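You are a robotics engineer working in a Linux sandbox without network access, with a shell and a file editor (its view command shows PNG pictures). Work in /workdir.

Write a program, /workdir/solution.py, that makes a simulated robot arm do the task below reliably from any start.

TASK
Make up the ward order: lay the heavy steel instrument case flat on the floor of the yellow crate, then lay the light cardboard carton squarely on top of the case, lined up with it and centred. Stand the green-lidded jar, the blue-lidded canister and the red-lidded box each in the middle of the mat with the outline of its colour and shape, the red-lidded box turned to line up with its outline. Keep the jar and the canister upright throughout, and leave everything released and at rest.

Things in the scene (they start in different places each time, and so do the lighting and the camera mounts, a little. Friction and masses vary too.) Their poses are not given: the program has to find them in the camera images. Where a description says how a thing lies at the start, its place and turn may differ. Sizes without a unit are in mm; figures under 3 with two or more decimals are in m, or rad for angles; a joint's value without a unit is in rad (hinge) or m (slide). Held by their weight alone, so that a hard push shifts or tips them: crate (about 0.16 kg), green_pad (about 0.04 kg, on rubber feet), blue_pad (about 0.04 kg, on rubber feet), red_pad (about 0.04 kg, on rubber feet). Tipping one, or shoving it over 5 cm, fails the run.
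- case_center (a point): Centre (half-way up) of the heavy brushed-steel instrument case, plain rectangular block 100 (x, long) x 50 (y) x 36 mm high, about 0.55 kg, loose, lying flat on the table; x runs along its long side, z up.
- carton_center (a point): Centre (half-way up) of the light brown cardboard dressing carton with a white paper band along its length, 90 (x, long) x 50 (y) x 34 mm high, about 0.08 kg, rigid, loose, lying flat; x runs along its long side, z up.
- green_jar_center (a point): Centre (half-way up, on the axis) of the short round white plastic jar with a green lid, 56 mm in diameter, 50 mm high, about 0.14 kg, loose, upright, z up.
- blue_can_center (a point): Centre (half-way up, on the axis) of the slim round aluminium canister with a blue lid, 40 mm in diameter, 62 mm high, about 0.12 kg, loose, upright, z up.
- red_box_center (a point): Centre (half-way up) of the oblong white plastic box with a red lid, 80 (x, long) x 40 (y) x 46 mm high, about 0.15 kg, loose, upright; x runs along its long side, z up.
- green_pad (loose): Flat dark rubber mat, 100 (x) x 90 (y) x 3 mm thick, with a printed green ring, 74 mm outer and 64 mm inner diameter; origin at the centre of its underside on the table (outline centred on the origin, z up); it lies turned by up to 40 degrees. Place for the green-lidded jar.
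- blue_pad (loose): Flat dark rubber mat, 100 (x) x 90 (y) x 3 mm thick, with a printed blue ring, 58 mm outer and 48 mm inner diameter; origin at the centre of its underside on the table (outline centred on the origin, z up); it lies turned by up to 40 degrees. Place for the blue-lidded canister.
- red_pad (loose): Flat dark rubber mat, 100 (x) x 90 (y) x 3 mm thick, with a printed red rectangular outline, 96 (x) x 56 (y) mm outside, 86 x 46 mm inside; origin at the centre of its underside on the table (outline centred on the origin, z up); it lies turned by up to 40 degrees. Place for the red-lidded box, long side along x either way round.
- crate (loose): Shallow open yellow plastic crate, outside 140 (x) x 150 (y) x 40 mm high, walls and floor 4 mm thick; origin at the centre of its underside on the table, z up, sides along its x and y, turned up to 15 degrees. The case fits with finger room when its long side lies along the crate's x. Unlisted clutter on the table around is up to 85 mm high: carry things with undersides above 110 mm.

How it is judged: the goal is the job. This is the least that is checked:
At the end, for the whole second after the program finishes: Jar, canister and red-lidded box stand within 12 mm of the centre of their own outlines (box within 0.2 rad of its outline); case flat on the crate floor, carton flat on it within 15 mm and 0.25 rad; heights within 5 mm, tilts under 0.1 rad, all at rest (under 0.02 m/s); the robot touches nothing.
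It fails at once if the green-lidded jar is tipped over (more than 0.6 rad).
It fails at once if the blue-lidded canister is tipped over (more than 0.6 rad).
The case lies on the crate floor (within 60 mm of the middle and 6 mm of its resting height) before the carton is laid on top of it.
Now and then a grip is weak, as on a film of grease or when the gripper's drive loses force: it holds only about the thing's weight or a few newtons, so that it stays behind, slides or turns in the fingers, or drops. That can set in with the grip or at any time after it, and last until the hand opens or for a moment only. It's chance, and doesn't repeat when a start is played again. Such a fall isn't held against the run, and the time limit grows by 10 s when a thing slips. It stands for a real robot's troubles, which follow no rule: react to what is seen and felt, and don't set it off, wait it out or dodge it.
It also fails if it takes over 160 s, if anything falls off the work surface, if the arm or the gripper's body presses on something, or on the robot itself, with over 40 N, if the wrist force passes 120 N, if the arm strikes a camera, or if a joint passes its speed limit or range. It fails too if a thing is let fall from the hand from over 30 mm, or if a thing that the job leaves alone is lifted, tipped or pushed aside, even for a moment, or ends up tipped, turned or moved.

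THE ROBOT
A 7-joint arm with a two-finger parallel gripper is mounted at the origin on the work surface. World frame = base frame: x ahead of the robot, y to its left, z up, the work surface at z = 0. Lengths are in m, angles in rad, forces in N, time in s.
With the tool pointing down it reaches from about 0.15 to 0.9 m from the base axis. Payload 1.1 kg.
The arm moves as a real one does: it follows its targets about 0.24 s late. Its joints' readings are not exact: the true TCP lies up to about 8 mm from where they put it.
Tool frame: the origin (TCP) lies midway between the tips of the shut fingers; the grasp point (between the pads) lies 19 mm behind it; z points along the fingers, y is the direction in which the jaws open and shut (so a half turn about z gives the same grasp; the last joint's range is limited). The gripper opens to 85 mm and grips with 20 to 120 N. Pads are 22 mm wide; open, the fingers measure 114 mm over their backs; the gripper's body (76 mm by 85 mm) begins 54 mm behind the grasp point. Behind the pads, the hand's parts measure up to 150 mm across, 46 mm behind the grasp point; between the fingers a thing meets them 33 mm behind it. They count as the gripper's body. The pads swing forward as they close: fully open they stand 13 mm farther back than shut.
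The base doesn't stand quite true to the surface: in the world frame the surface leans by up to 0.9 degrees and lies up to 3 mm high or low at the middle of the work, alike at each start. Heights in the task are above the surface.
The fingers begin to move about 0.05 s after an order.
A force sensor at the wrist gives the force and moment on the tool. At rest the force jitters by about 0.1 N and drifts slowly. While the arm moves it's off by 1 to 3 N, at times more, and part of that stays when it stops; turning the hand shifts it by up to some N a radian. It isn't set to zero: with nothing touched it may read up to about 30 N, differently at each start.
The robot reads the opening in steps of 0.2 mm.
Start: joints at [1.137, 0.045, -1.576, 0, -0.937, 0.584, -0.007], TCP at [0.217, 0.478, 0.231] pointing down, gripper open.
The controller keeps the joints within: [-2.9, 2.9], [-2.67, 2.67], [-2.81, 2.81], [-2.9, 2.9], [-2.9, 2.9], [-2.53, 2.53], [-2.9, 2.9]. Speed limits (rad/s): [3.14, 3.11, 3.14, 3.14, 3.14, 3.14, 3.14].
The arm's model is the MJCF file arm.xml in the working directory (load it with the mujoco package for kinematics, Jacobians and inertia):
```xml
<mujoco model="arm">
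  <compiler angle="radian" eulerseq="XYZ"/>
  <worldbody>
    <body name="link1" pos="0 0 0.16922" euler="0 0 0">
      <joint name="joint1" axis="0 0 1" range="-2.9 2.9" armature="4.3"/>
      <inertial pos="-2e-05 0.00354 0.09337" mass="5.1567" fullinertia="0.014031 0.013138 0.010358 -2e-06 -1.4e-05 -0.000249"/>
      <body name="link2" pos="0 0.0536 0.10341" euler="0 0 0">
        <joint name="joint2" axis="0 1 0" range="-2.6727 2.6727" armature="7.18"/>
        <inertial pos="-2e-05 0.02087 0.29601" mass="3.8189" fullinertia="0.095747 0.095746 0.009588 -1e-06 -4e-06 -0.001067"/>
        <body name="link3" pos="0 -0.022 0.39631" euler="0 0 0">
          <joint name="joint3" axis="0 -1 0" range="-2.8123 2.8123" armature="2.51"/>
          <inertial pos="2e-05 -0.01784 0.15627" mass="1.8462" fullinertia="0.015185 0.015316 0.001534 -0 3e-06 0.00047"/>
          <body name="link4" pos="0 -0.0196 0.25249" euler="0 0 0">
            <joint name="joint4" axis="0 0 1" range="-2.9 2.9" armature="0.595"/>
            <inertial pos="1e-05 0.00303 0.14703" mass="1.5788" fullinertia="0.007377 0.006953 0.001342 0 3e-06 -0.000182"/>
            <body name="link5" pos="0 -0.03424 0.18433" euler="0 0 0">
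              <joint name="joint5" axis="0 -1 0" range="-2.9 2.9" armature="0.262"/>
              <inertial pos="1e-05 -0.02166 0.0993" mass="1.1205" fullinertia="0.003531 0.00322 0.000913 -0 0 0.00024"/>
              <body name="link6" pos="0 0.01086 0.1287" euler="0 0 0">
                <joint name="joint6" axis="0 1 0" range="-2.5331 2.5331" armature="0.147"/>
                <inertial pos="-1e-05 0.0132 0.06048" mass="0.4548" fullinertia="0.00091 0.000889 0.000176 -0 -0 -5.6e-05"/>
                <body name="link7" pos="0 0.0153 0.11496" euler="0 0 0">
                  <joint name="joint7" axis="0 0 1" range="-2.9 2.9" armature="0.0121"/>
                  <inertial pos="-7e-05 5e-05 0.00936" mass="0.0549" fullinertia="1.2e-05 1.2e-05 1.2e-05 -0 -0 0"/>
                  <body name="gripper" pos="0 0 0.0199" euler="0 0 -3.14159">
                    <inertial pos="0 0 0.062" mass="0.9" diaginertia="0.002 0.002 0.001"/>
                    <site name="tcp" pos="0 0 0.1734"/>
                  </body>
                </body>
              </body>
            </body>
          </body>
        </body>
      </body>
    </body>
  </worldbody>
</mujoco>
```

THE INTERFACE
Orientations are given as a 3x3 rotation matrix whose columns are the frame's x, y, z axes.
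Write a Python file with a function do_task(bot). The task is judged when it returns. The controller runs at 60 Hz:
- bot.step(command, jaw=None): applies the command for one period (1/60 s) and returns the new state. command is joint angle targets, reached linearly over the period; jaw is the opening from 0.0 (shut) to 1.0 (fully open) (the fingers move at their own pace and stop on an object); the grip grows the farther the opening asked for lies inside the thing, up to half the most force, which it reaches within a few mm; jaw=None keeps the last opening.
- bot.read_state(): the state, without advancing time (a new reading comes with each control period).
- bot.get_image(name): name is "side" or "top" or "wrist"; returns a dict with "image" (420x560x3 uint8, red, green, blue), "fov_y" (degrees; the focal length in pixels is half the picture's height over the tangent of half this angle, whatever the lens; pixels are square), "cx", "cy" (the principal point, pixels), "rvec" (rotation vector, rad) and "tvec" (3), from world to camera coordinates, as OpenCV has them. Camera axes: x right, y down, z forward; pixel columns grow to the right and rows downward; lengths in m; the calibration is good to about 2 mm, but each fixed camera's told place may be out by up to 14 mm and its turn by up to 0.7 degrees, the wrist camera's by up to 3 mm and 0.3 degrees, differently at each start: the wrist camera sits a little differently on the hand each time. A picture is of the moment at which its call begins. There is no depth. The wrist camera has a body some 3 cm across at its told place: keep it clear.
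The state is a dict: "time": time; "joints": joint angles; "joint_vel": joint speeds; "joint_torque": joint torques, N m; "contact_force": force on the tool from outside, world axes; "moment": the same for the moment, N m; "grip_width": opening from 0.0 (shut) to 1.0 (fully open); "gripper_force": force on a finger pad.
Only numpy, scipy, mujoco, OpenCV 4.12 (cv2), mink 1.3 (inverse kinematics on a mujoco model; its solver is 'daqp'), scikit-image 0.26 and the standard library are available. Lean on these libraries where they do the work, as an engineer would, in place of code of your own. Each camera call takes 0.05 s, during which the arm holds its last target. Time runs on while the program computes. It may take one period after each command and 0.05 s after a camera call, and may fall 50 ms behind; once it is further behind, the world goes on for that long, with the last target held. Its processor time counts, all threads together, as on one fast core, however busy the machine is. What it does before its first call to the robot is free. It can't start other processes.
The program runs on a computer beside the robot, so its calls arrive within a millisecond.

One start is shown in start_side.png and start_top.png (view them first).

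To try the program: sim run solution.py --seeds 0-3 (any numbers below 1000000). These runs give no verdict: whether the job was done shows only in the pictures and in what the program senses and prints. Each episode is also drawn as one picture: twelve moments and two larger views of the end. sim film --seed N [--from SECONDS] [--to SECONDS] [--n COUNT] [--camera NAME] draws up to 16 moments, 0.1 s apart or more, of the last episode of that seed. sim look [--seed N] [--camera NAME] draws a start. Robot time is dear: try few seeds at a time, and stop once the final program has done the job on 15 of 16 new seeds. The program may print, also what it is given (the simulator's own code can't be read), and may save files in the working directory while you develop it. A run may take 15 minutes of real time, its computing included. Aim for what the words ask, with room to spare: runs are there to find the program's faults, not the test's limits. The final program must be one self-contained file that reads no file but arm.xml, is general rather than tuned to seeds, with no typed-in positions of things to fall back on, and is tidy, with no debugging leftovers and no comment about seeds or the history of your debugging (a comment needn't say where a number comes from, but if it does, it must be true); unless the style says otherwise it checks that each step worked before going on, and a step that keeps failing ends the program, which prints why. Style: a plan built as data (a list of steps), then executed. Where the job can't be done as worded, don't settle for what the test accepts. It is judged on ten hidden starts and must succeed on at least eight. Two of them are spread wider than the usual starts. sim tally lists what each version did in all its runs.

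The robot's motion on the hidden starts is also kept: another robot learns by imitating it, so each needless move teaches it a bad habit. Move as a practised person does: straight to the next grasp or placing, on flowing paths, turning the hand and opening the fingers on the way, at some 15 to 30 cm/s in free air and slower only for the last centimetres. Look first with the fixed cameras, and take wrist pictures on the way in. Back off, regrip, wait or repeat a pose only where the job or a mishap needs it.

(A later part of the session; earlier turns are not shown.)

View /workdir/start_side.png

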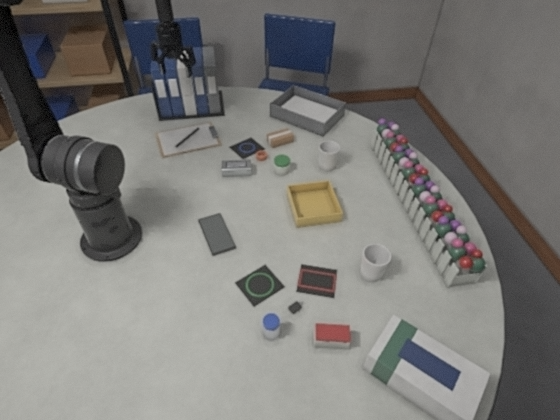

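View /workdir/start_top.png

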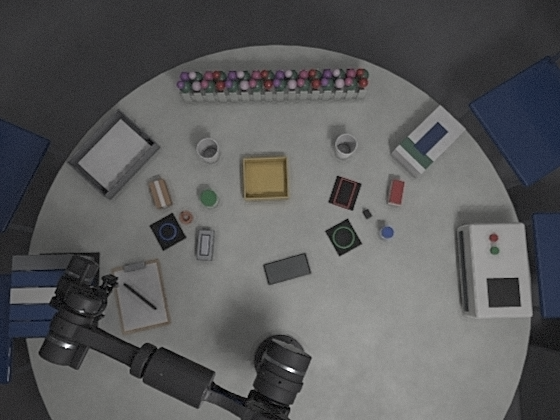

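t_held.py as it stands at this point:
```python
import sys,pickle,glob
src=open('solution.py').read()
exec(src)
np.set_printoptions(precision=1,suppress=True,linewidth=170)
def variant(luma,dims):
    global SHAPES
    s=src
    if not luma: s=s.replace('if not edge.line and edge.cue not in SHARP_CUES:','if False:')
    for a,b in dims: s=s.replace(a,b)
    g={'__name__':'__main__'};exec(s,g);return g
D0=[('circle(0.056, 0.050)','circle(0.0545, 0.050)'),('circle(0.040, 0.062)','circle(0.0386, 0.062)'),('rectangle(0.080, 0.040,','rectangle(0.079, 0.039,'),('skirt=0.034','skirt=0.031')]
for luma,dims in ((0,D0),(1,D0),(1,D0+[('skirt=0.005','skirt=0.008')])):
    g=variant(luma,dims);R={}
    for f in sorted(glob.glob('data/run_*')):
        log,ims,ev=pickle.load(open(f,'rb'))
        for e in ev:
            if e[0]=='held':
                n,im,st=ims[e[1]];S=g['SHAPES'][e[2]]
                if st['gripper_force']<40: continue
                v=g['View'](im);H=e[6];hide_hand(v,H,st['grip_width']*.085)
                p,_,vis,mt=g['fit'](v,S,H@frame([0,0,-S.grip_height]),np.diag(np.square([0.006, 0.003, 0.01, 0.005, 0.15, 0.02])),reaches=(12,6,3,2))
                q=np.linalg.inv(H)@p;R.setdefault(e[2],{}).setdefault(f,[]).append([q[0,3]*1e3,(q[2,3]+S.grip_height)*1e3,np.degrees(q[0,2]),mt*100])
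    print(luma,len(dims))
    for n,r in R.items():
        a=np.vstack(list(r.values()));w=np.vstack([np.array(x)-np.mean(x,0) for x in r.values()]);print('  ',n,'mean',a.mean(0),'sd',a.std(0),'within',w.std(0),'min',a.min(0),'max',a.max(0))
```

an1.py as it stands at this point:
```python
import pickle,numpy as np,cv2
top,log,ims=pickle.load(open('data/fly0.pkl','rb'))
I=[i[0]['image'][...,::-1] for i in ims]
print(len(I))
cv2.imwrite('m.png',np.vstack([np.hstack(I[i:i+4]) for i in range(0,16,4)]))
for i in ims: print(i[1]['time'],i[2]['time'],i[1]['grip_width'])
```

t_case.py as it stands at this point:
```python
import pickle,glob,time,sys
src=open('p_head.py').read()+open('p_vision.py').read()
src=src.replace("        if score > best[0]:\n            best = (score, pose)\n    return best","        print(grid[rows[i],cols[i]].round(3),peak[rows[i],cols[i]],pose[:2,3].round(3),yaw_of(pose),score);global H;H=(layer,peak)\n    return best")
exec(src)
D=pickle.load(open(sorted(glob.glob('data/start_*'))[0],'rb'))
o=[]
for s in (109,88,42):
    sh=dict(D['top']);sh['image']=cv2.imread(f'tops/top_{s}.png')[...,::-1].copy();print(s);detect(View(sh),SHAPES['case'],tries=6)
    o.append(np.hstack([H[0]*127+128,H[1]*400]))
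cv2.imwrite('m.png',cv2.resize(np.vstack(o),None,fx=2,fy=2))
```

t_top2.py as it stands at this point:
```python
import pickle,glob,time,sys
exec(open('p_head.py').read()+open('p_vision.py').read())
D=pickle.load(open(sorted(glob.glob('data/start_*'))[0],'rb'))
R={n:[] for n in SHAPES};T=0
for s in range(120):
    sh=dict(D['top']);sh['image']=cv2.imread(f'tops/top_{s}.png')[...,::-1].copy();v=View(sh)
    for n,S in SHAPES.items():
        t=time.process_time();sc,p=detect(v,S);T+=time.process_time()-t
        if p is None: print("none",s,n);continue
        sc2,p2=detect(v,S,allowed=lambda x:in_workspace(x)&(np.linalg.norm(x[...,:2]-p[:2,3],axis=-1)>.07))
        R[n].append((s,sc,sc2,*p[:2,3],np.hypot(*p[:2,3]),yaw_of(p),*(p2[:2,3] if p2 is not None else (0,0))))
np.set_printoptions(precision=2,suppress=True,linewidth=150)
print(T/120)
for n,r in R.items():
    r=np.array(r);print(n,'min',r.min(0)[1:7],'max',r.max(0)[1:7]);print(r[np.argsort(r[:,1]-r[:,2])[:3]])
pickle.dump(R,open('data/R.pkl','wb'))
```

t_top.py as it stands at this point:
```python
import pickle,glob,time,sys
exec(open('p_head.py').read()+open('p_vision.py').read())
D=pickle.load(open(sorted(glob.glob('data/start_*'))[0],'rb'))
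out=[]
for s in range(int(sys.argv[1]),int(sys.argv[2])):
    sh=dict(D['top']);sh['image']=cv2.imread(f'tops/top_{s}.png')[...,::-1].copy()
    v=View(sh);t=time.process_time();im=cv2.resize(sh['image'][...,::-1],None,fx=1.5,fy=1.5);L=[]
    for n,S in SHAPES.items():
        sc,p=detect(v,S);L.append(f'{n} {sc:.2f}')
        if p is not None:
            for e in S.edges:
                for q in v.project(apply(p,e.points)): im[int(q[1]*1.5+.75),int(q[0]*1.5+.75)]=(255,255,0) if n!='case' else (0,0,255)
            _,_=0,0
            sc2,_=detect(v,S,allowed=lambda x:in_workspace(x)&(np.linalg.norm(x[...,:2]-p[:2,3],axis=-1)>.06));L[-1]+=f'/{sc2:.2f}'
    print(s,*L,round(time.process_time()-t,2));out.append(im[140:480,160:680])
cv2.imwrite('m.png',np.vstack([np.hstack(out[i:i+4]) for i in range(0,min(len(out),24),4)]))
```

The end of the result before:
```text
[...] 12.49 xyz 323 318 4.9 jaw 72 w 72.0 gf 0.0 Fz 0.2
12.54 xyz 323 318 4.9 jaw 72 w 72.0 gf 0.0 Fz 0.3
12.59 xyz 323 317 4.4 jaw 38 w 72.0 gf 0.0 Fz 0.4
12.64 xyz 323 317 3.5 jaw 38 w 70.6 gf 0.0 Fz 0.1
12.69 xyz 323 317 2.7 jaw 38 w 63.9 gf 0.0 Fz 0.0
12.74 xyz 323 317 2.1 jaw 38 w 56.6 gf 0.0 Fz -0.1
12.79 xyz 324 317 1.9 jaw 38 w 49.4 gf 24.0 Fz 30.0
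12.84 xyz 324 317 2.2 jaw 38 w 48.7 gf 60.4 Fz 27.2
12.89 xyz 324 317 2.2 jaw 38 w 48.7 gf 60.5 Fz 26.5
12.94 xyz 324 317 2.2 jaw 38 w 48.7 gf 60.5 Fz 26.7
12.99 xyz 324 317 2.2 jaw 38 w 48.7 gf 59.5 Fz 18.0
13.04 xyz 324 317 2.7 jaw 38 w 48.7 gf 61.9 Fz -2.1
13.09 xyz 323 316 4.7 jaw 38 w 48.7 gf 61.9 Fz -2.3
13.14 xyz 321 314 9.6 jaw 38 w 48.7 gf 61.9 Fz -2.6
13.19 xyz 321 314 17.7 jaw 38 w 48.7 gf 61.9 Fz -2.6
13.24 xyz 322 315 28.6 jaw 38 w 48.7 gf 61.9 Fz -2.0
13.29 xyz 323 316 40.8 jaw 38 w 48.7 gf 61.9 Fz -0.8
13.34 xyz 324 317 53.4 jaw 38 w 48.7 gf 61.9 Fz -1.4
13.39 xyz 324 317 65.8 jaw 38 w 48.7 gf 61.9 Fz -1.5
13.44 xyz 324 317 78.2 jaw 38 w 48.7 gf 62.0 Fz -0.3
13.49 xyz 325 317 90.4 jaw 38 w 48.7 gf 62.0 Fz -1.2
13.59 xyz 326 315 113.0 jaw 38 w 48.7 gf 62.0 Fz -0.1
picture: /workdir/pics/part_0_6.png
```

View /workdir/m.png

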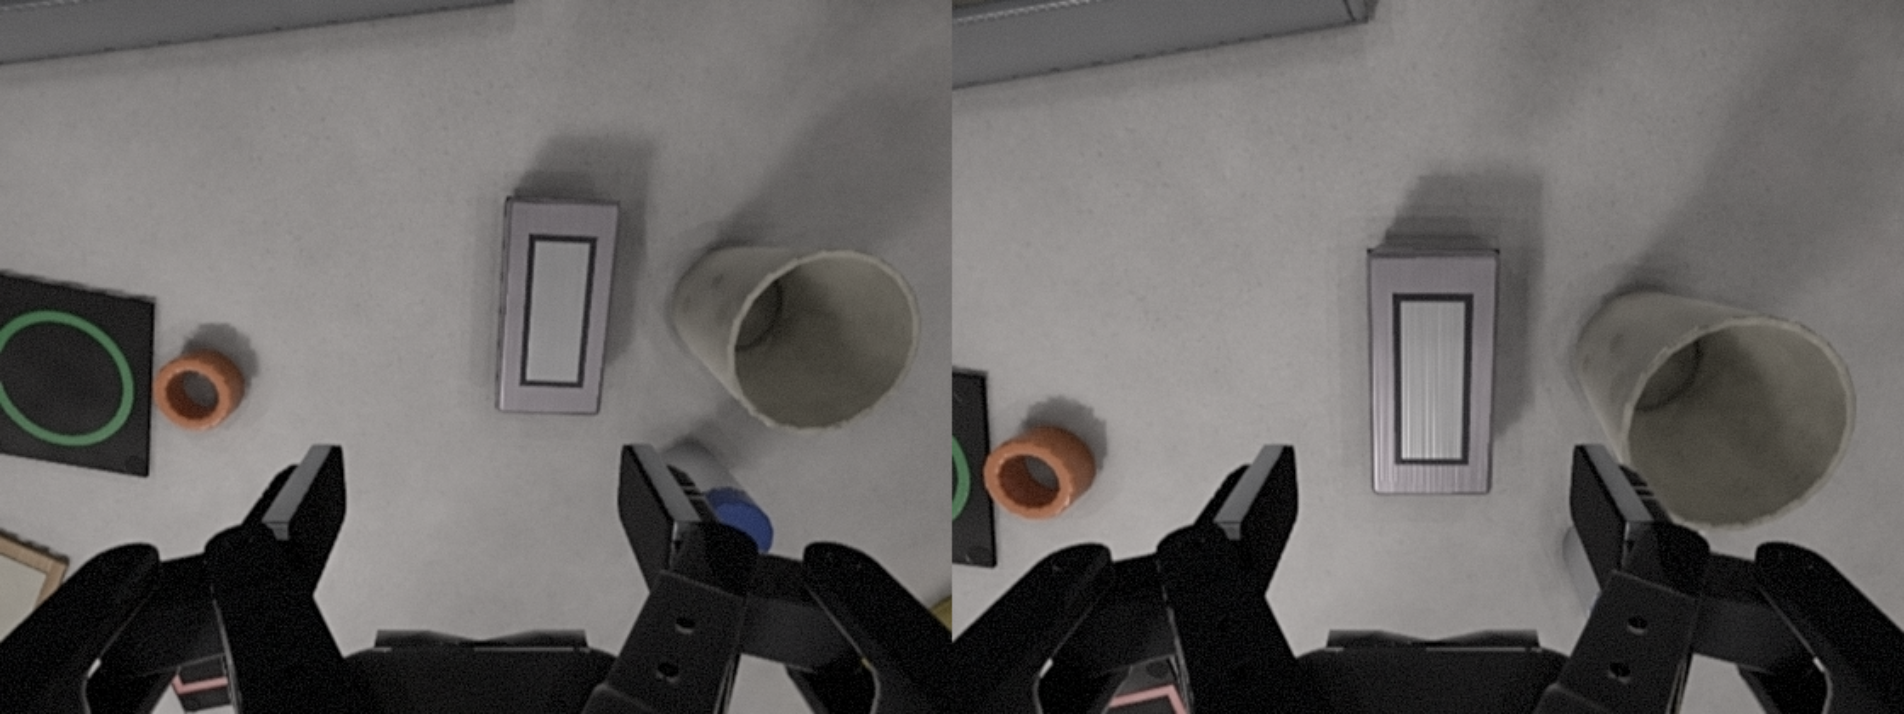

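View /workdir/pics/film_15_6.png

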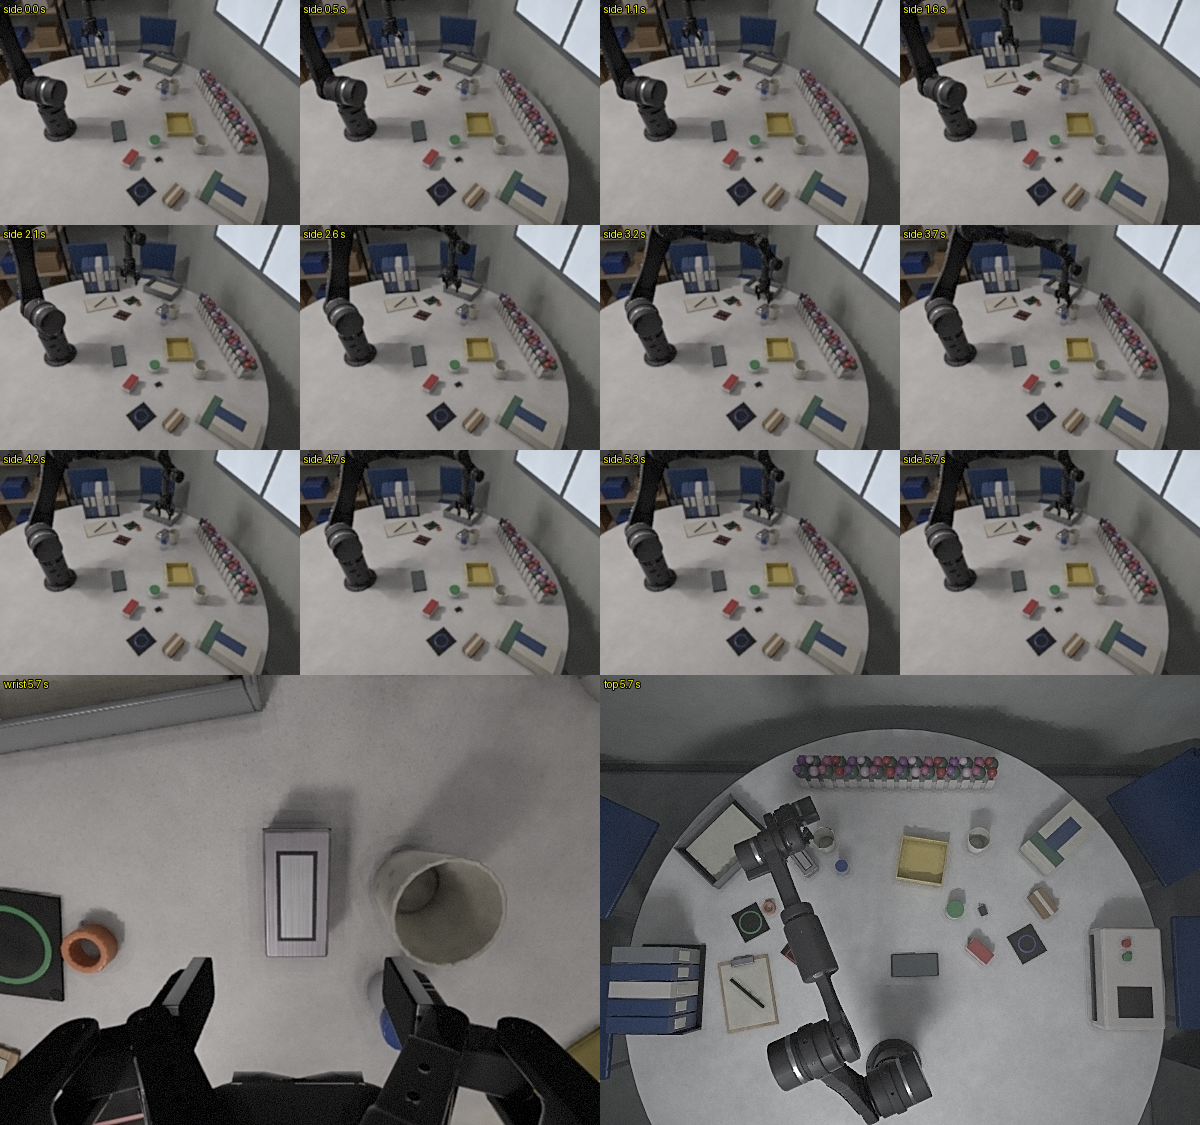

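```bash
cd /workdir; cat > t_cup.py <<'E'
import sys,pickle,glob
exec(open('solution.py').read())
np.set_printoptions(precision=1,suppress=True,linewidth=170)
def tri(obs):
    A=np.zeros((3,3));b=np.zeros(3)
    for e,c in obs: u=(c-e)/np.linalg.norm(c-e);M=np.eye(3)-np.outer(u,u);A+=M;b+=M@e
    return np.linalg.solve(A,b)
cup=Shape((.07,.07,.08),[Edge('light',*circle(.067,.08),line=.003)],round=True)
out=[]
for f in sorted(glob.glob('data/run_*'))[:7]:
    log,ims,ev=pickle.load(open(f,'rb'));tv=View(ims[0][1]);found=[]
    for k in range(2):
        sc,p=detect(tv,cup,allowed=lambda x:in_workspace(x)&(x[...,0]>.62)&(abs(x[...,1])<.4)&((x[...,1]>0)==k));obs=[];rs=[]
        for n,im,st in ims[2:]:
            if n!='wrist':continue
            v=View(im);v.clear[290:]=0
            if v.share_in_view(cup,p)<.99: continue
            s2,q=search(v,cup,p,.04,[0.]);q,_,vis,mt=fit(v,cup,q,spread(.02,.02,.1),reaches=(8,6,4,2))
            if mt>.6: obs.append((v.eye,apply(q,np.array([0,0,.08]))))
            if len(out)<24 and len(obs)%4==1:
                I=im['image'][...,::-1].copy()
                for u in v.trace(cup.edges[0],q)[1]: cv2.circle(I,tuple(np.round(u).astype(int)),1,(255,255,0),-1)
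                cv2.putText(I,f'{mt:.2f} {s2:.2f}',(5,25),0,.9,(0,255,255),2);out.append(cv2.resize(I,None,fx=.7,fy=.7))
        if len(obs)>3:
            c=tri(obs);print(round(sc,2),p[:2,3]*1e3,len(obs),'tri',c*1e3,'scale z',np.median([o[1][2] for o in obs])*1e3,'dia',np.median([67*np.linalg.norm(c-e)/np.linalg.norm(o-e) for e,o in obs]))
while len(out)%5: out.append(out[0]*0)
cv2.imwrite('m.png',np.vstack([np.hstack(out[i:i+5]) for i in range(0,len(out),5)]))
E
OPENBLAS_NUM_THREADS=1 python t_cup.py
```

View /workdir/m.png

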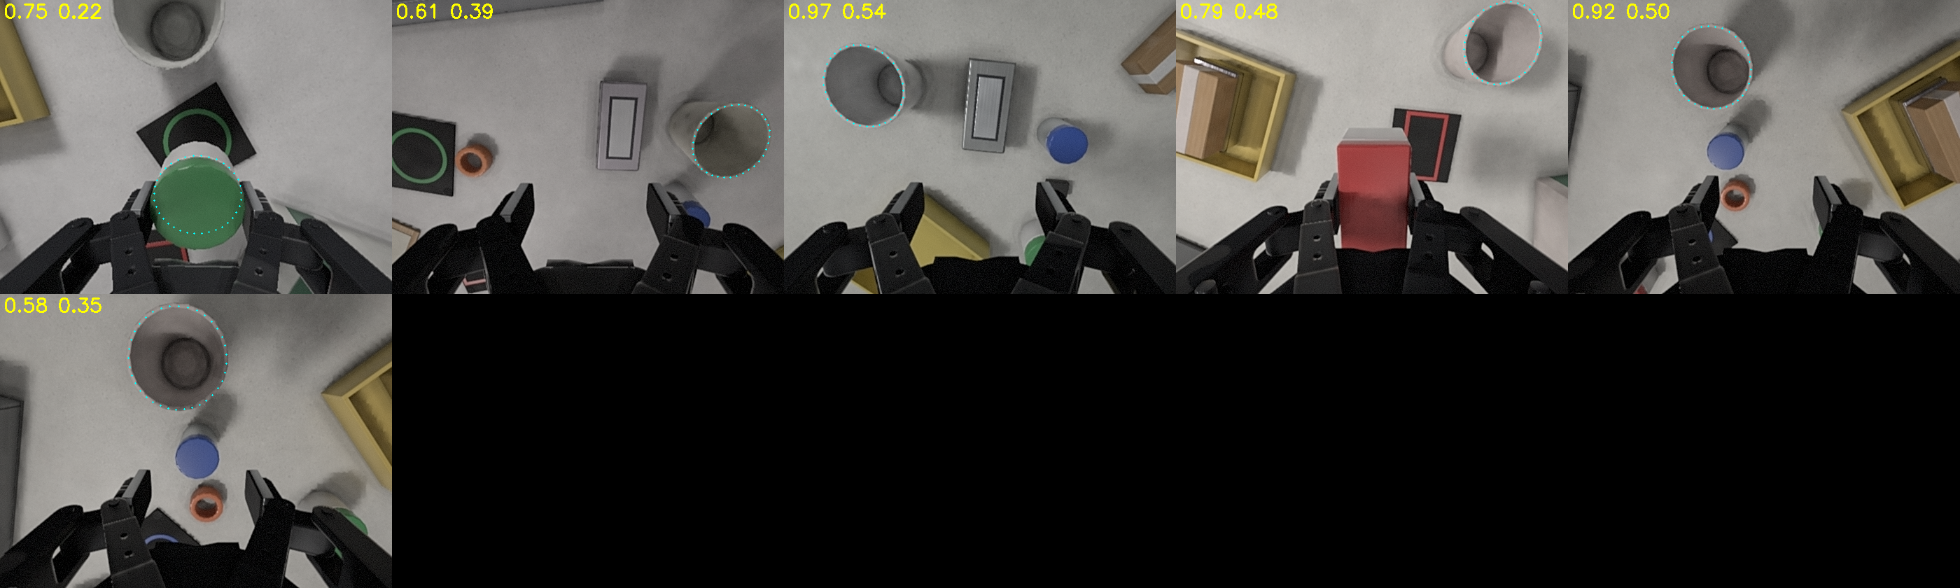

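```bash
cd /workdir; cat > t_cup.py <<'E'
import sys,pickle,glob
exec(open('solution.py').read())
np.set_printoptions(precision=1,suppress=True,linewidth=170)
CUES['orange']=lambda r,g,b,l:(r-g)/.08
def tri(obs):
    A=np.zeros((3,3));b=np.zeros(3)
    for e,c in obs: u=(c-e)/np.linalg.norm(c-e);M=np.eye(3)-np.outer(u,u);A+=M;b+=M@e
    return np.linalg.solve(A,b)
cup=Shape((.07,.07,.08),[Edge('light',*circle(.067,.08),line=.003)],round=True)
tape=Shape((.04,.04,.018),[Edge('orange',*circle(.04,.018),skirt=.018)],'orange',round=True)
out=[]
for f in sorted(glob.glob('data/run_*')):
    log,ims,ev=pickle.load(open(f,'rb'));tv=View(ims[0][1]);found=[]
    lev=np.mean([e[5][2,3] for e in ev if e[0]=='obs' and e[3] and 'mat' in e[2]])
    for k in range(2):
        sc,p=detect(tv,cup,allowed=lambda x:in_workspace(x)&(x[...,0]>.62)&(abs(x[...,1])<.4)&((x[...,1]>0)==k));obs=[];rs=[]
        for n,im,st in ims[2:]:
            if n!='wrist':continue
            v=View(im);v.clear[250:]=0
            if v.share_in_view(cup,p)<.6: continue
            s2,q=search(v,cup,p,.04,[0.]);q,_,vis,mt=fit(v,cup,q,spread(.02,.02,.1),reaches=(8,6,4,2))
            if mt>.75 and vis>.7: obs.append((v.eye,apply(q,np.array([0,0,.08]))))
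        if len(obs)>2:
            c=tri(obs);print(round(sc,2),p[:2,3]*1e3,len(obs),'base',np.ptp([e for e,o in obs],axis=0)*1e3,'tri h',(c[2]-lev)*1e3,'scale z',(np.array([o[1][2] for o in obs])-lev)*1e3,'dia',np.median([67*np.linalg.norm(c-e)/np.linalg.norm(o-e) for e,o in obs]))
log,ims,ev=pickle.load(open('data/run_277716184500.pkl','rb'))
top,l2,im0=pickle.load(open('data/fly0.pkl','rb'))
def ortho(im,c,z,half=.04):
    v=View(im);g=np.stack(np.meshgrid(np.arange(-half,half,.0002)+c[0],np.arange(-half,half,.0002)+c[1],[z]),-1)[:,:,0]
    print('eye',(v.eye-[*c,z])*1e3)
    return cv2.remap(im['image'][...,::-1].copy(),v.project(g).astype(np.float32),None,cv2.INTER_CUBIC)
t=View(im0[1][0]).on_plane(np.array([[266,212.]]),0)[0];pl=View(im0[11][0]).on_plane(np.array([[420,191.]]),0)[0]
cv2.imwrite('m.png',np.vstack([np.hstack([ortho(im0[k][0],t[:2],-.005) for k in (0,1,2,3,4)]),np.hstack([ortho(im0[k][0],pl[:2],-.007) for k in (6,7,8,9,11)])]))
E
OPENBLAS_NUM_THREADS=1 python t_cup.py
```

View /workdir/m.png

```text
eye [-44.1 129.6 339.5]
eye [ 93.6  31.3 307.8]
eye [124.3 -62.9 307.7]
eye [ 144.2 -133.8  307.5]
eye [ 202.1 -244.3  307.5]
eye [185.7 148.3 309.8]
eye [164.2  11.9 309.6]
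eye [ 63.5  28.2 310.3]
eye [-14.9  42.9 309.4]
eye [109.3 -36.6 239.8]
```

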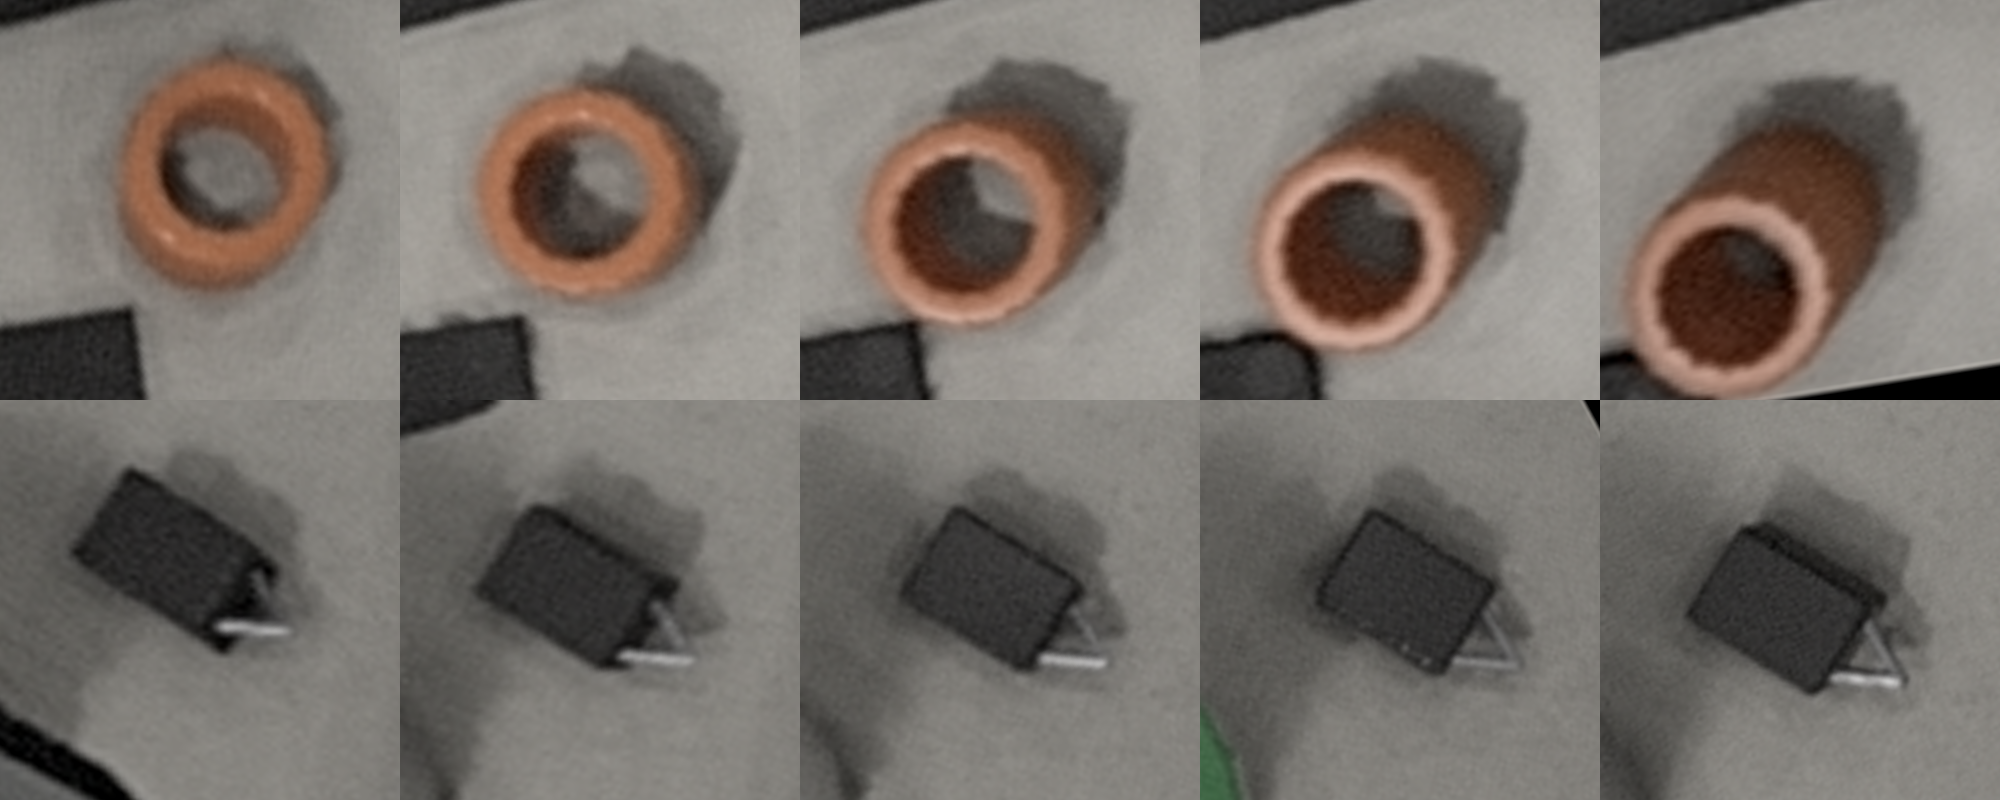

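```bash
cd /workdir; cat > t_cup2.py <<'E'
import sys,pickle,glob
exec(open('solution.py').read())
np.set_printoptions(precision=1,suppress=True,linewidth=170)
CUES['orange']=lambda r,g,b,l:np.minimum(r-g,2*(g-b))/.08
def tri(obs):
    A=np.zeros((3,3));b=np.zeros(3)
    for e,c in obs: u=(c-e)/np.linalg.norm(c-e);M=np.eye(3)-np.outer(u,u);A+=M;b+=M@e
    return np.linalg.solve(A,b)
cup=Shape((.07,.07,.08),[Edge('light',*circle(.067,.08),line=.003)],round=True)
top,l2,im0=pickle.load(open('data/fly0.pkl','rb'));obs=[]
for k,px in ((6,(317,45)),(7,(95,73))):
    v=View(im0[k][0]);q=frame([*v.on_plane(np.array([px],float),.073)[0,:2],-.007]);q=search(v,cup,q,.01,[0.])[1];q,_,vis,mt=fit(v,cup,q,spread(.02,.02,.1),reaches=(8,6,4,2));print(q[:3,3]*1e3,vis,mt);obs.append((v.eye,apply(q,np.array([0,0,.08]))))
c=tri(obs);print(c*1e3,[67*np.linalg.norm(c-e)/np.linalg.norm(o-e) for e,o in obs])
tape=Shape((.039,.039,.022),[Edge('orange',*circle(.038,.022),skirt=.022)],'orange',round=True)
clip=Shape((.028,.022,.015),[Edge('dark',*circle(.028,.015),skirt=.015)],'dark',round=True)
D=pickle.load(open(sorted(glob.glob('data/start_*'))[0],'rb'));R=pickle.load(open('data/R.pkl','rb'));out=[]
for s in range(30):
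    sh=dict(D['top']);sh['image']=cv2.imread(f'tops/top_{s}.png')[...,::-1].copy();v=View(sh);I=cv2.resize(sh['image'][...,::-1],None,fx=1.4,fy=1.4)
    ex=[(np.array(R[n][s][3:5]),.5*SHAPES[n].size[1]+.012) for n in R];L=[]
    def al(x):
        f=in_workspace(x)
        for c,r in ex: f&=np.linalg.norm(x[...,:2]-c,axis=-1)>r
        return f
    for n,S in (('tape',tape),('tape',tape),('clip',clip),('clip',clip),('cup',cup),('cup',cup),('cup',cup)):
        sc,p=detect(v,S,allowed=al);L.append(f'{n} {sc:.2f}')
        if p is None: continue
        ex.append((p[:2,3],.05 if n=='cup' else .03))
        for q in v.trace(S.edges[0],p)[1][::2]: cv2.circle(I,tuple(np.round(q*1.4).astype(int)),0,(255,255,0) if len(L) in(1,3,5,6) else (0,0,255),-1)
    print(s,*L);out.append(I[140:400,170:640])
cv2.imwrite('m.png',np.vstack([np.hstack(out[i:i+4]) for i in range(0,28,4)]))
E
OPENBLAS_NUM_THREADS=1 python t_cup2.py
```

View /workdir/m.png

```text
[ 729.1 -241.9   -0.8] 0.75 0.7777777777777778
[ 728.5 -242.1   -0.3] 1.0 0.9166666666666666
[ 728.9 -241.9   79.2] [np.float64(66.9808035127692), np.float64(67.15261694084792)]
0 tape 0.28 tape 0.03 clip 0.69 clip 0.62 cup 0.17 cup 0.15 cup 0.06
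1 tape 0.18 tape 0.04 clip 0.72 clip 0.65 cup 0.09 cup 0.05 cup 0.05
2 tape 0.22 tape 0.03 clip 0.63 clip 0.60 cup 0.11 cup 0.09 cup 0.03
3 tape 0.25 tape 0.03 clip 0.69 clip 0.63 cup 0.26 cup 0.15 cup 0.12
4 tape 0.17 tape 0.03 clip 0.70 clip 0.42 cup 0.19 cup 0.16 cup 0.09
5 tape 0.18 tape 0.02 clip 0.73 clip 0.65 cup 0.08 cup 0.07 cup 0.05
6 tape 0.20 tape 0.02 clip 0.66 clip 0.56 cup 0.05 cup 0.05 cup 0.04
7 tape 0.21 tape 0.03 clip 0.69 clip 0.56 cup 0.17 cup 0.13 cup 0.08
8 tape 0.32 tape 0.05 clip 0.72 clip 0.62 cup 0.07 cup 0.06 cup 0.03
9 tape 0.26 tape 0.02 clip 0.69 clip 0.64 cup 0.23 cup 0.15 cup 0.13
10 tape 0.11 tape 0.00 clip 0.69 clip 0.66 cup 0.14 cup 0.08 cup 0.08
11 tape 0.25 tape 0.02 clip 0.70 clip 0.44 cup 0.16 cup 0.12 cup 0.05
12 tape 0.27 tape 0.03 clip 0.75 clip 0.50 cup 0.23 cup 0.20 cup 0.07
13 tape 0.12 tape 0.02 clip 0.61 clip 0.55 cup 0.08 cup 0.07 cup 0.00
14 tape 0.21 tape 0.04 clip 0.71 clip 0.54 cup 0.11 cup 0.06 cup 0.06
15 tape 0.13 tape 0.02 clip 0.67 clip 0.45 cup 0.15 cup 0.14 cup 0.12
16 tape 0.22 tape 0.02 clip 0.70 clip 0.52 cup 0.17 cup 0.16 cup 0.14
17 tape 0.10 tape 0.03 clip 0.68 clip 0.50 cup 0.04 cup 0.02 cup 0.02
18 tape 0.26 tape 0.01 clip 0.70 clip 0.56 cup 0.11 cup 0.08 cup 0.08
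19 tape 0.13 tape 0.06 clip 0.67 clip 0.50 cup 0.21 cup 0.13 cup 0.06
20 tape 0.30 tape 0.03 clip 0.64 clip 0.59 cup 0.18 cup 0.11 cup 0.09
21 tape 0.18 tape 0.02 clip 0.69 clip 0.56 cup 0.03 cup 0.03 cup 0.02
22 tape 0.25 tape 0.02 clip 0.72 clip 0.64 cup 0.14 cup 0.12 cup 0.09
23 tape 0.16 tape 0.02 clip 0.69 clip 0.59 cup 0.21 cup 0.19 cup 0.09
24 tape 0.17 tape 0.05 clip 0.66 clip 0.52 cup 0.18 cup 0.07 cup 0.05
25 tape 0.14 tape 0.04 clip 0.64 clip 0.59 cup 0.15 cup 0.14 cup 0.14
26 tape 0.26 tape 0.03 clip 0.67 clip 0.61 cup 0.16 cup 0.11 cup 0.06
27 tape 0.16 tape 0.02 clip 0.68 clip 0.60 cup 0.21 cup 0.15 cup 0.13
28 tape 0.30 tape 0.04 clip 0.72 clip 0.51 cup 0.25 cup 0.22 cup 0.15
29 tape 0.20 tape 0.03 clip 0.72 clip 0.65 cup 0.11 cup 0.08 cup 0.06
```

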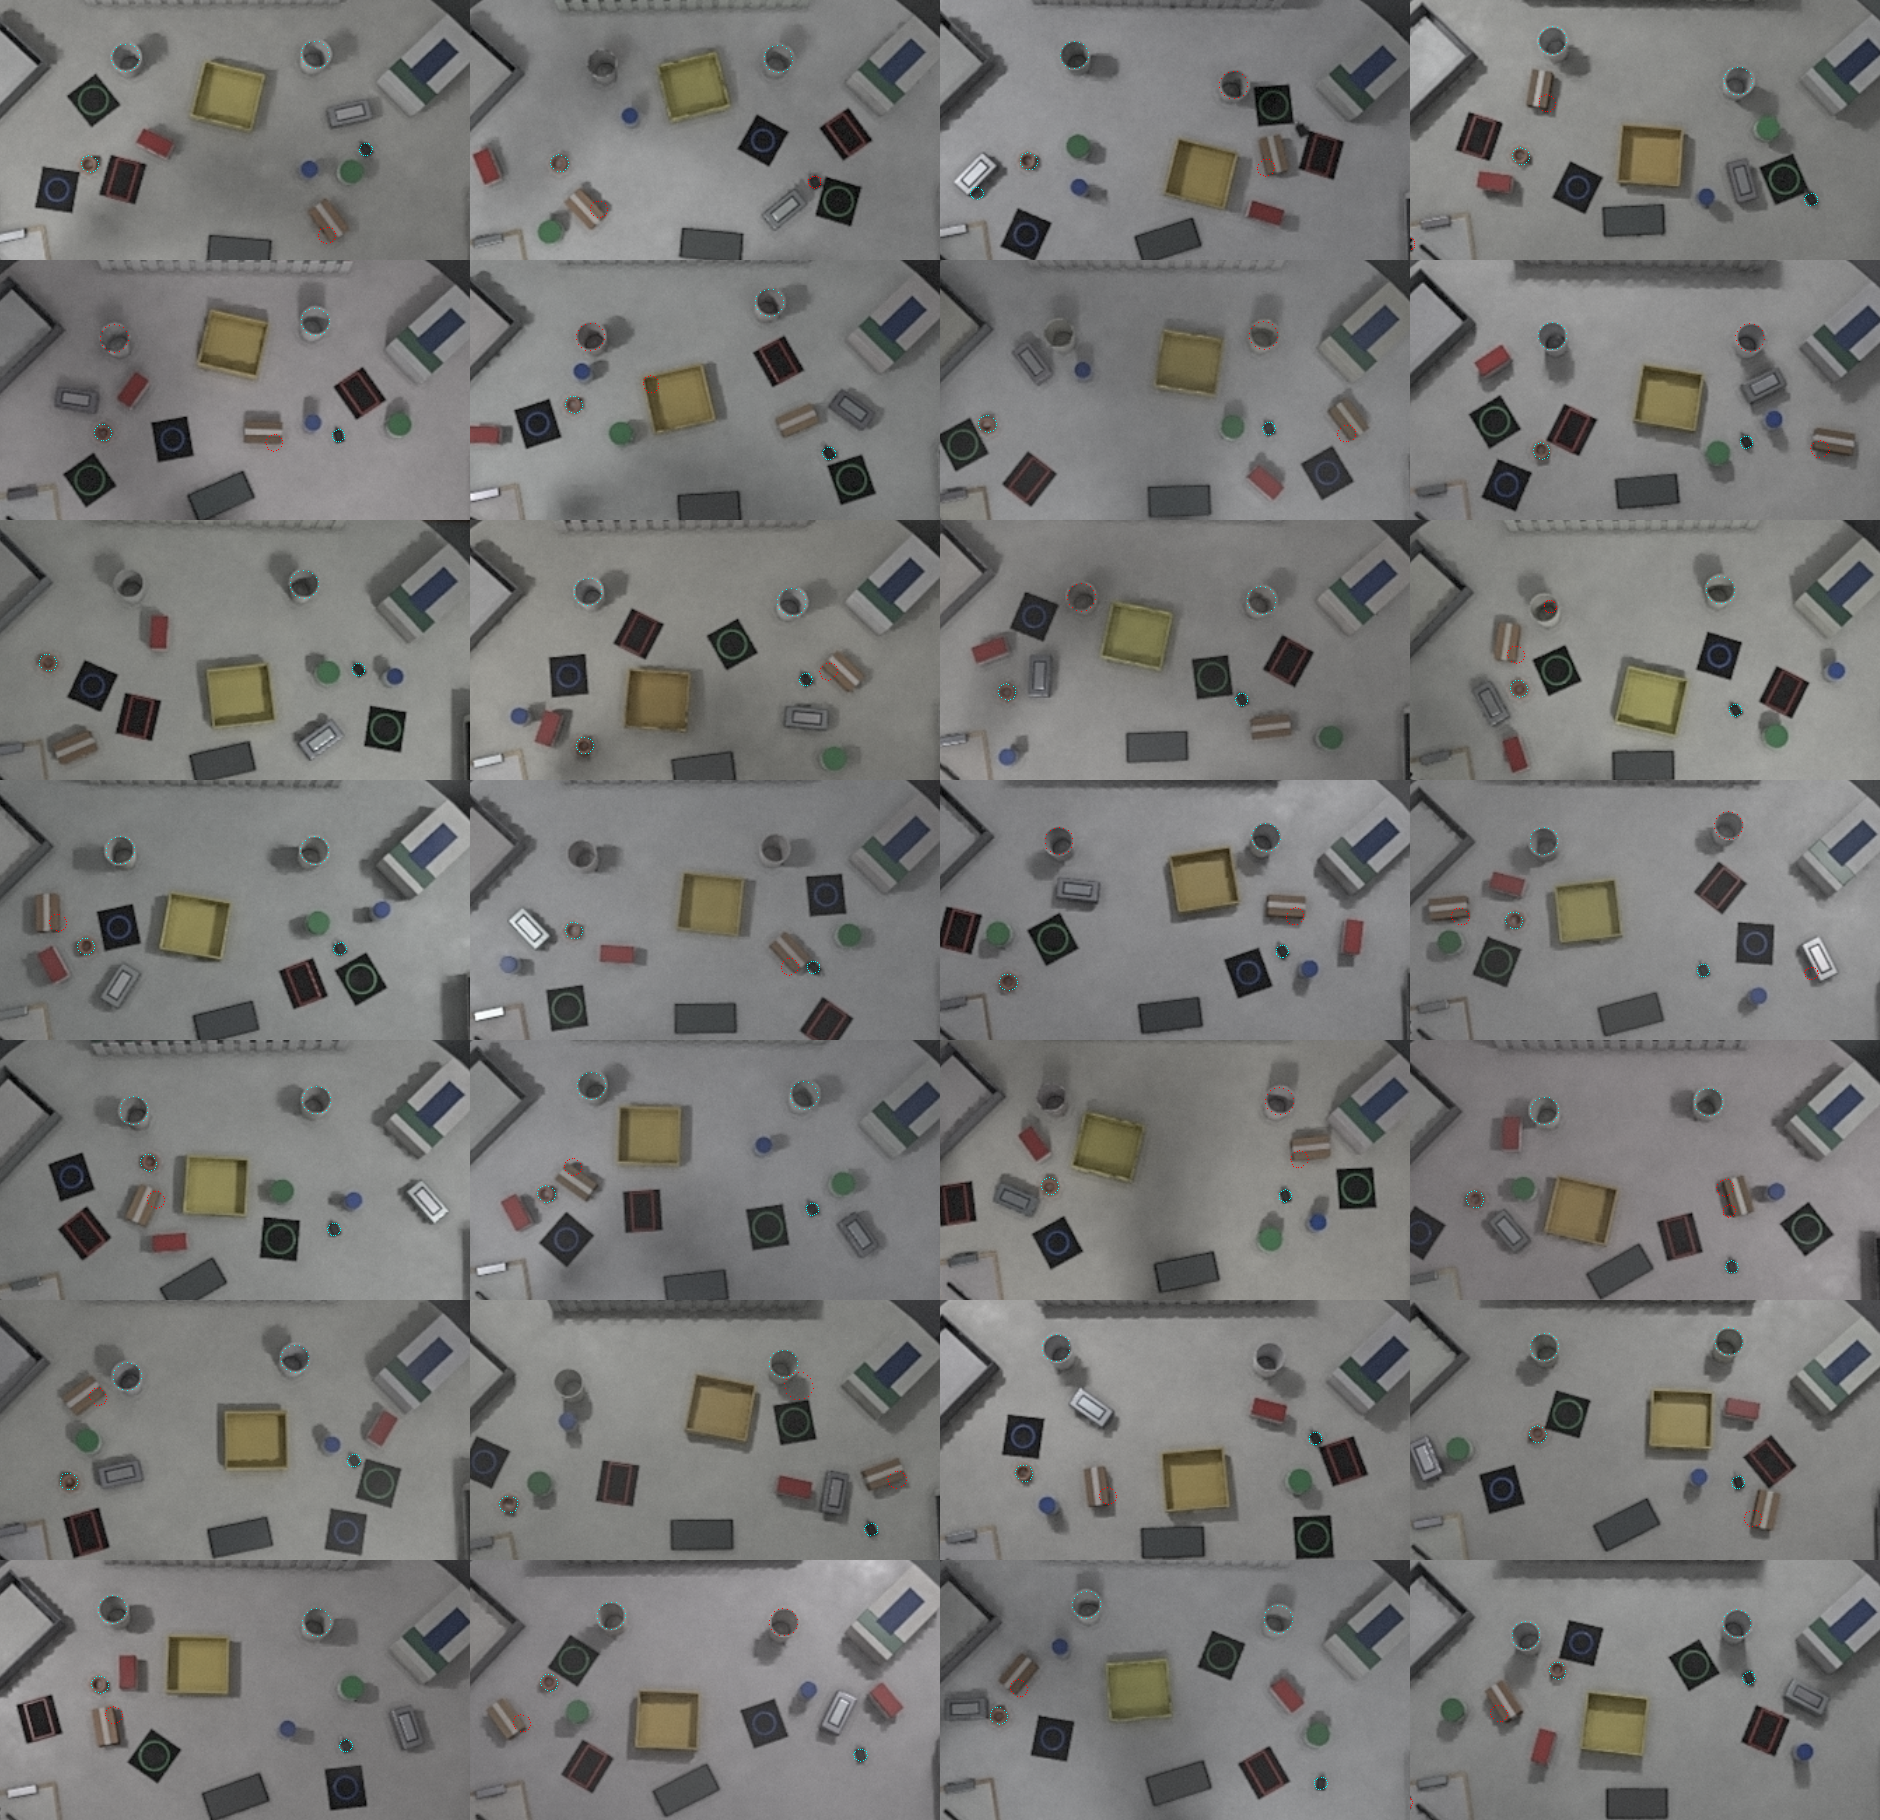

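```bash
cd /workdir; cat > t_cup3.py <<'E'
import sys,pickle,glob
exec(open('solution.py').read())
def ring_votes(view, diameter, z):
    pixels = view.project(table_grid(z))
    dark = view.sample(view.cue("dark"), pixels)
    slope = cv2.Sobel(dark, -1, 1, 0) / 8 + 1j * cv2.Sobel(dark, -1, 0, 1) / 8
    lines = slope ** 2 / (np.abs(slope) ** 2 + K ** 2) * view.sample(view.clear, pixels)
    ticks = np.arange(-16, 17); offset = ticks + 1j * ticks[:, None]
    ring = np.exp(-0.5 * ((np.abs(offset) - diameter / 2 / CELL) / SG) ** 2)
    kernel = ring / ring.sum() * np.exp(2j * np.angle(offset))
    return cv2.filter2D(lines.real.astype(np.float32), -1, kernel.real) + cv2.filter2D(lines.imag.astype(np.float32), -1, kernel.imag)
D=pickle.load(open(sorted(glob.glob('data/start_*'))[0],'rb'));R=pickle.load(open('data/R.pkl','rb'));V=[]
for s in range(120):
    sh=dict(D['top']);sh['image']=cv2.imread(f'tops/top_{s}.png')[...,::-1].copy();v=View(sh)
    for n in R: v.hide(apply(frame([*R[n][s][3:5],0],R[n][s][6]),SHAPES[n].hull())) if not ('mat' in n and SHAPES[n].round) else v.hide(apply(frame([*R[n][s][3:5],0]),circle(.1,0)[0]))
    V.append(v)
G=table_grid(.085);W=np.hypot(G[...,0],G[...,1]);W=(W<.9)&(W>.25)&(abs(G[...,1])<.55)
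for K,SG,DI,FL in ((.08,1,.068,0),(.04,1,.068,0),(.06,1,.066,0),(.06,1.3,.068,0),(.06,1,.068,.5),(.06,1,.068,1)):
    S=[];P=[]
    for v in V:
        h=ring_votes(v,DI,.085)
        if FL:
            h2=ring_votes(v,.045,.005);g=v.on_plane(v.project(G.reshape(-1,3)*[1,1,0]+[0,0,.005]),.005);h=h+FL*h2
        h*=W;sc=[];pp=[]
        for k in range(3):
            i=np.unravel_index(h.argmax(),h.shape);sc.append(h[i]);pp.append(G[i]);h[np.linalg.norm(G-G[i],axis=-1)<.06]=0
        S.append(sc);P.append(pp)
    S=np.array(S);P=np.array(P);ok=(P[:,:2,0]>.6)&(abs(abs(P[:,:2,1])-.25)<.1)
    print(K,SG,DI,FL,'2nd',np.sort(S[:,1])[:6].round(2),'3rd',np.sort(S[:,2])[-6:].round(2),'bad',np.nonzero(~ok.all(1))[0])
    if (K,FL,SG)==(.06,.5,1): best=P,S
P,S=best;pickle.dump(P,open('data/cups.pkl','wb'));out=[]
for s in np.argsort(S[:,1])[:24]:
    v=V[s];c=frame([*P[s,1,:2],0]);px=v.project(P[s,1]).astype(int);I=cv2.resize(v.image[...,::-1],None,fx=5,fy=5,interpolation=cv2.INTER_CUBIC)
    for q in v.project(apply(c,circle(.068,.085)[0])): cv2.circle(I,tuple(np.round(q*5+2).astype(int)),1,(0,0,255),-1)
    out.append(I[px[1]*5-120:px[1]*5+120,px[0]*5-120:px[0]*5+120])
cv2.imwrite('m.png',np.vstack([np.hstack(out[i:i+8]) for i in range(0,24,8)]))
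E
OPENBLAS_NUM_THREADS=1 python t_cup3.py
```

View /workdir/m.png

```text
0.08 1 0.068 0 2nd [0.45 0.48 0.49 0.51 0.51 0.52] 3rd [0.58 0.59 0.6  0.61 0.62 0.62] bad [44 63 74]
0.04 1 0.068 0 2nd [0.5  0.54 0.55 0.55 0.55 0.57] 3rd [0.64 0.64 0.66 0.66 0.67 0.67] bad [44 63 74]
0.06 1 0.066 0 2nd [0.47 0.51 0.54 0.55 0.55 0.56] 3rd [0.61 0.63 0.64 0.64 0.64 0.64] bad [44 63 74]
0.06 1.3 0.068 0 2nd [0.46 0.48 0.49 0.49 0.5  0.51] 3rd [0.58 0.59 0.6  0.6  0.61 0.62] bad [32 44 63 74]
0.06 1 0.068 0.5 2nd [0.52 0.65 0.7  0.7  0.73 0.74] 3rd [0.71 0.73 0.74 0.74 0.75 0.76] bad [32 44 63 74]
0.06 1 0.068 1 2nd [0.66 0.87 0.89 0.91 0.94 0.95] 3rd [1.07 1.07 1.08 1.09 1.1  1.11] bad [  1   4  15  32  40  44  46  63  66  70  73  74  82  84  90  94  97 100
 104 106 117]
```

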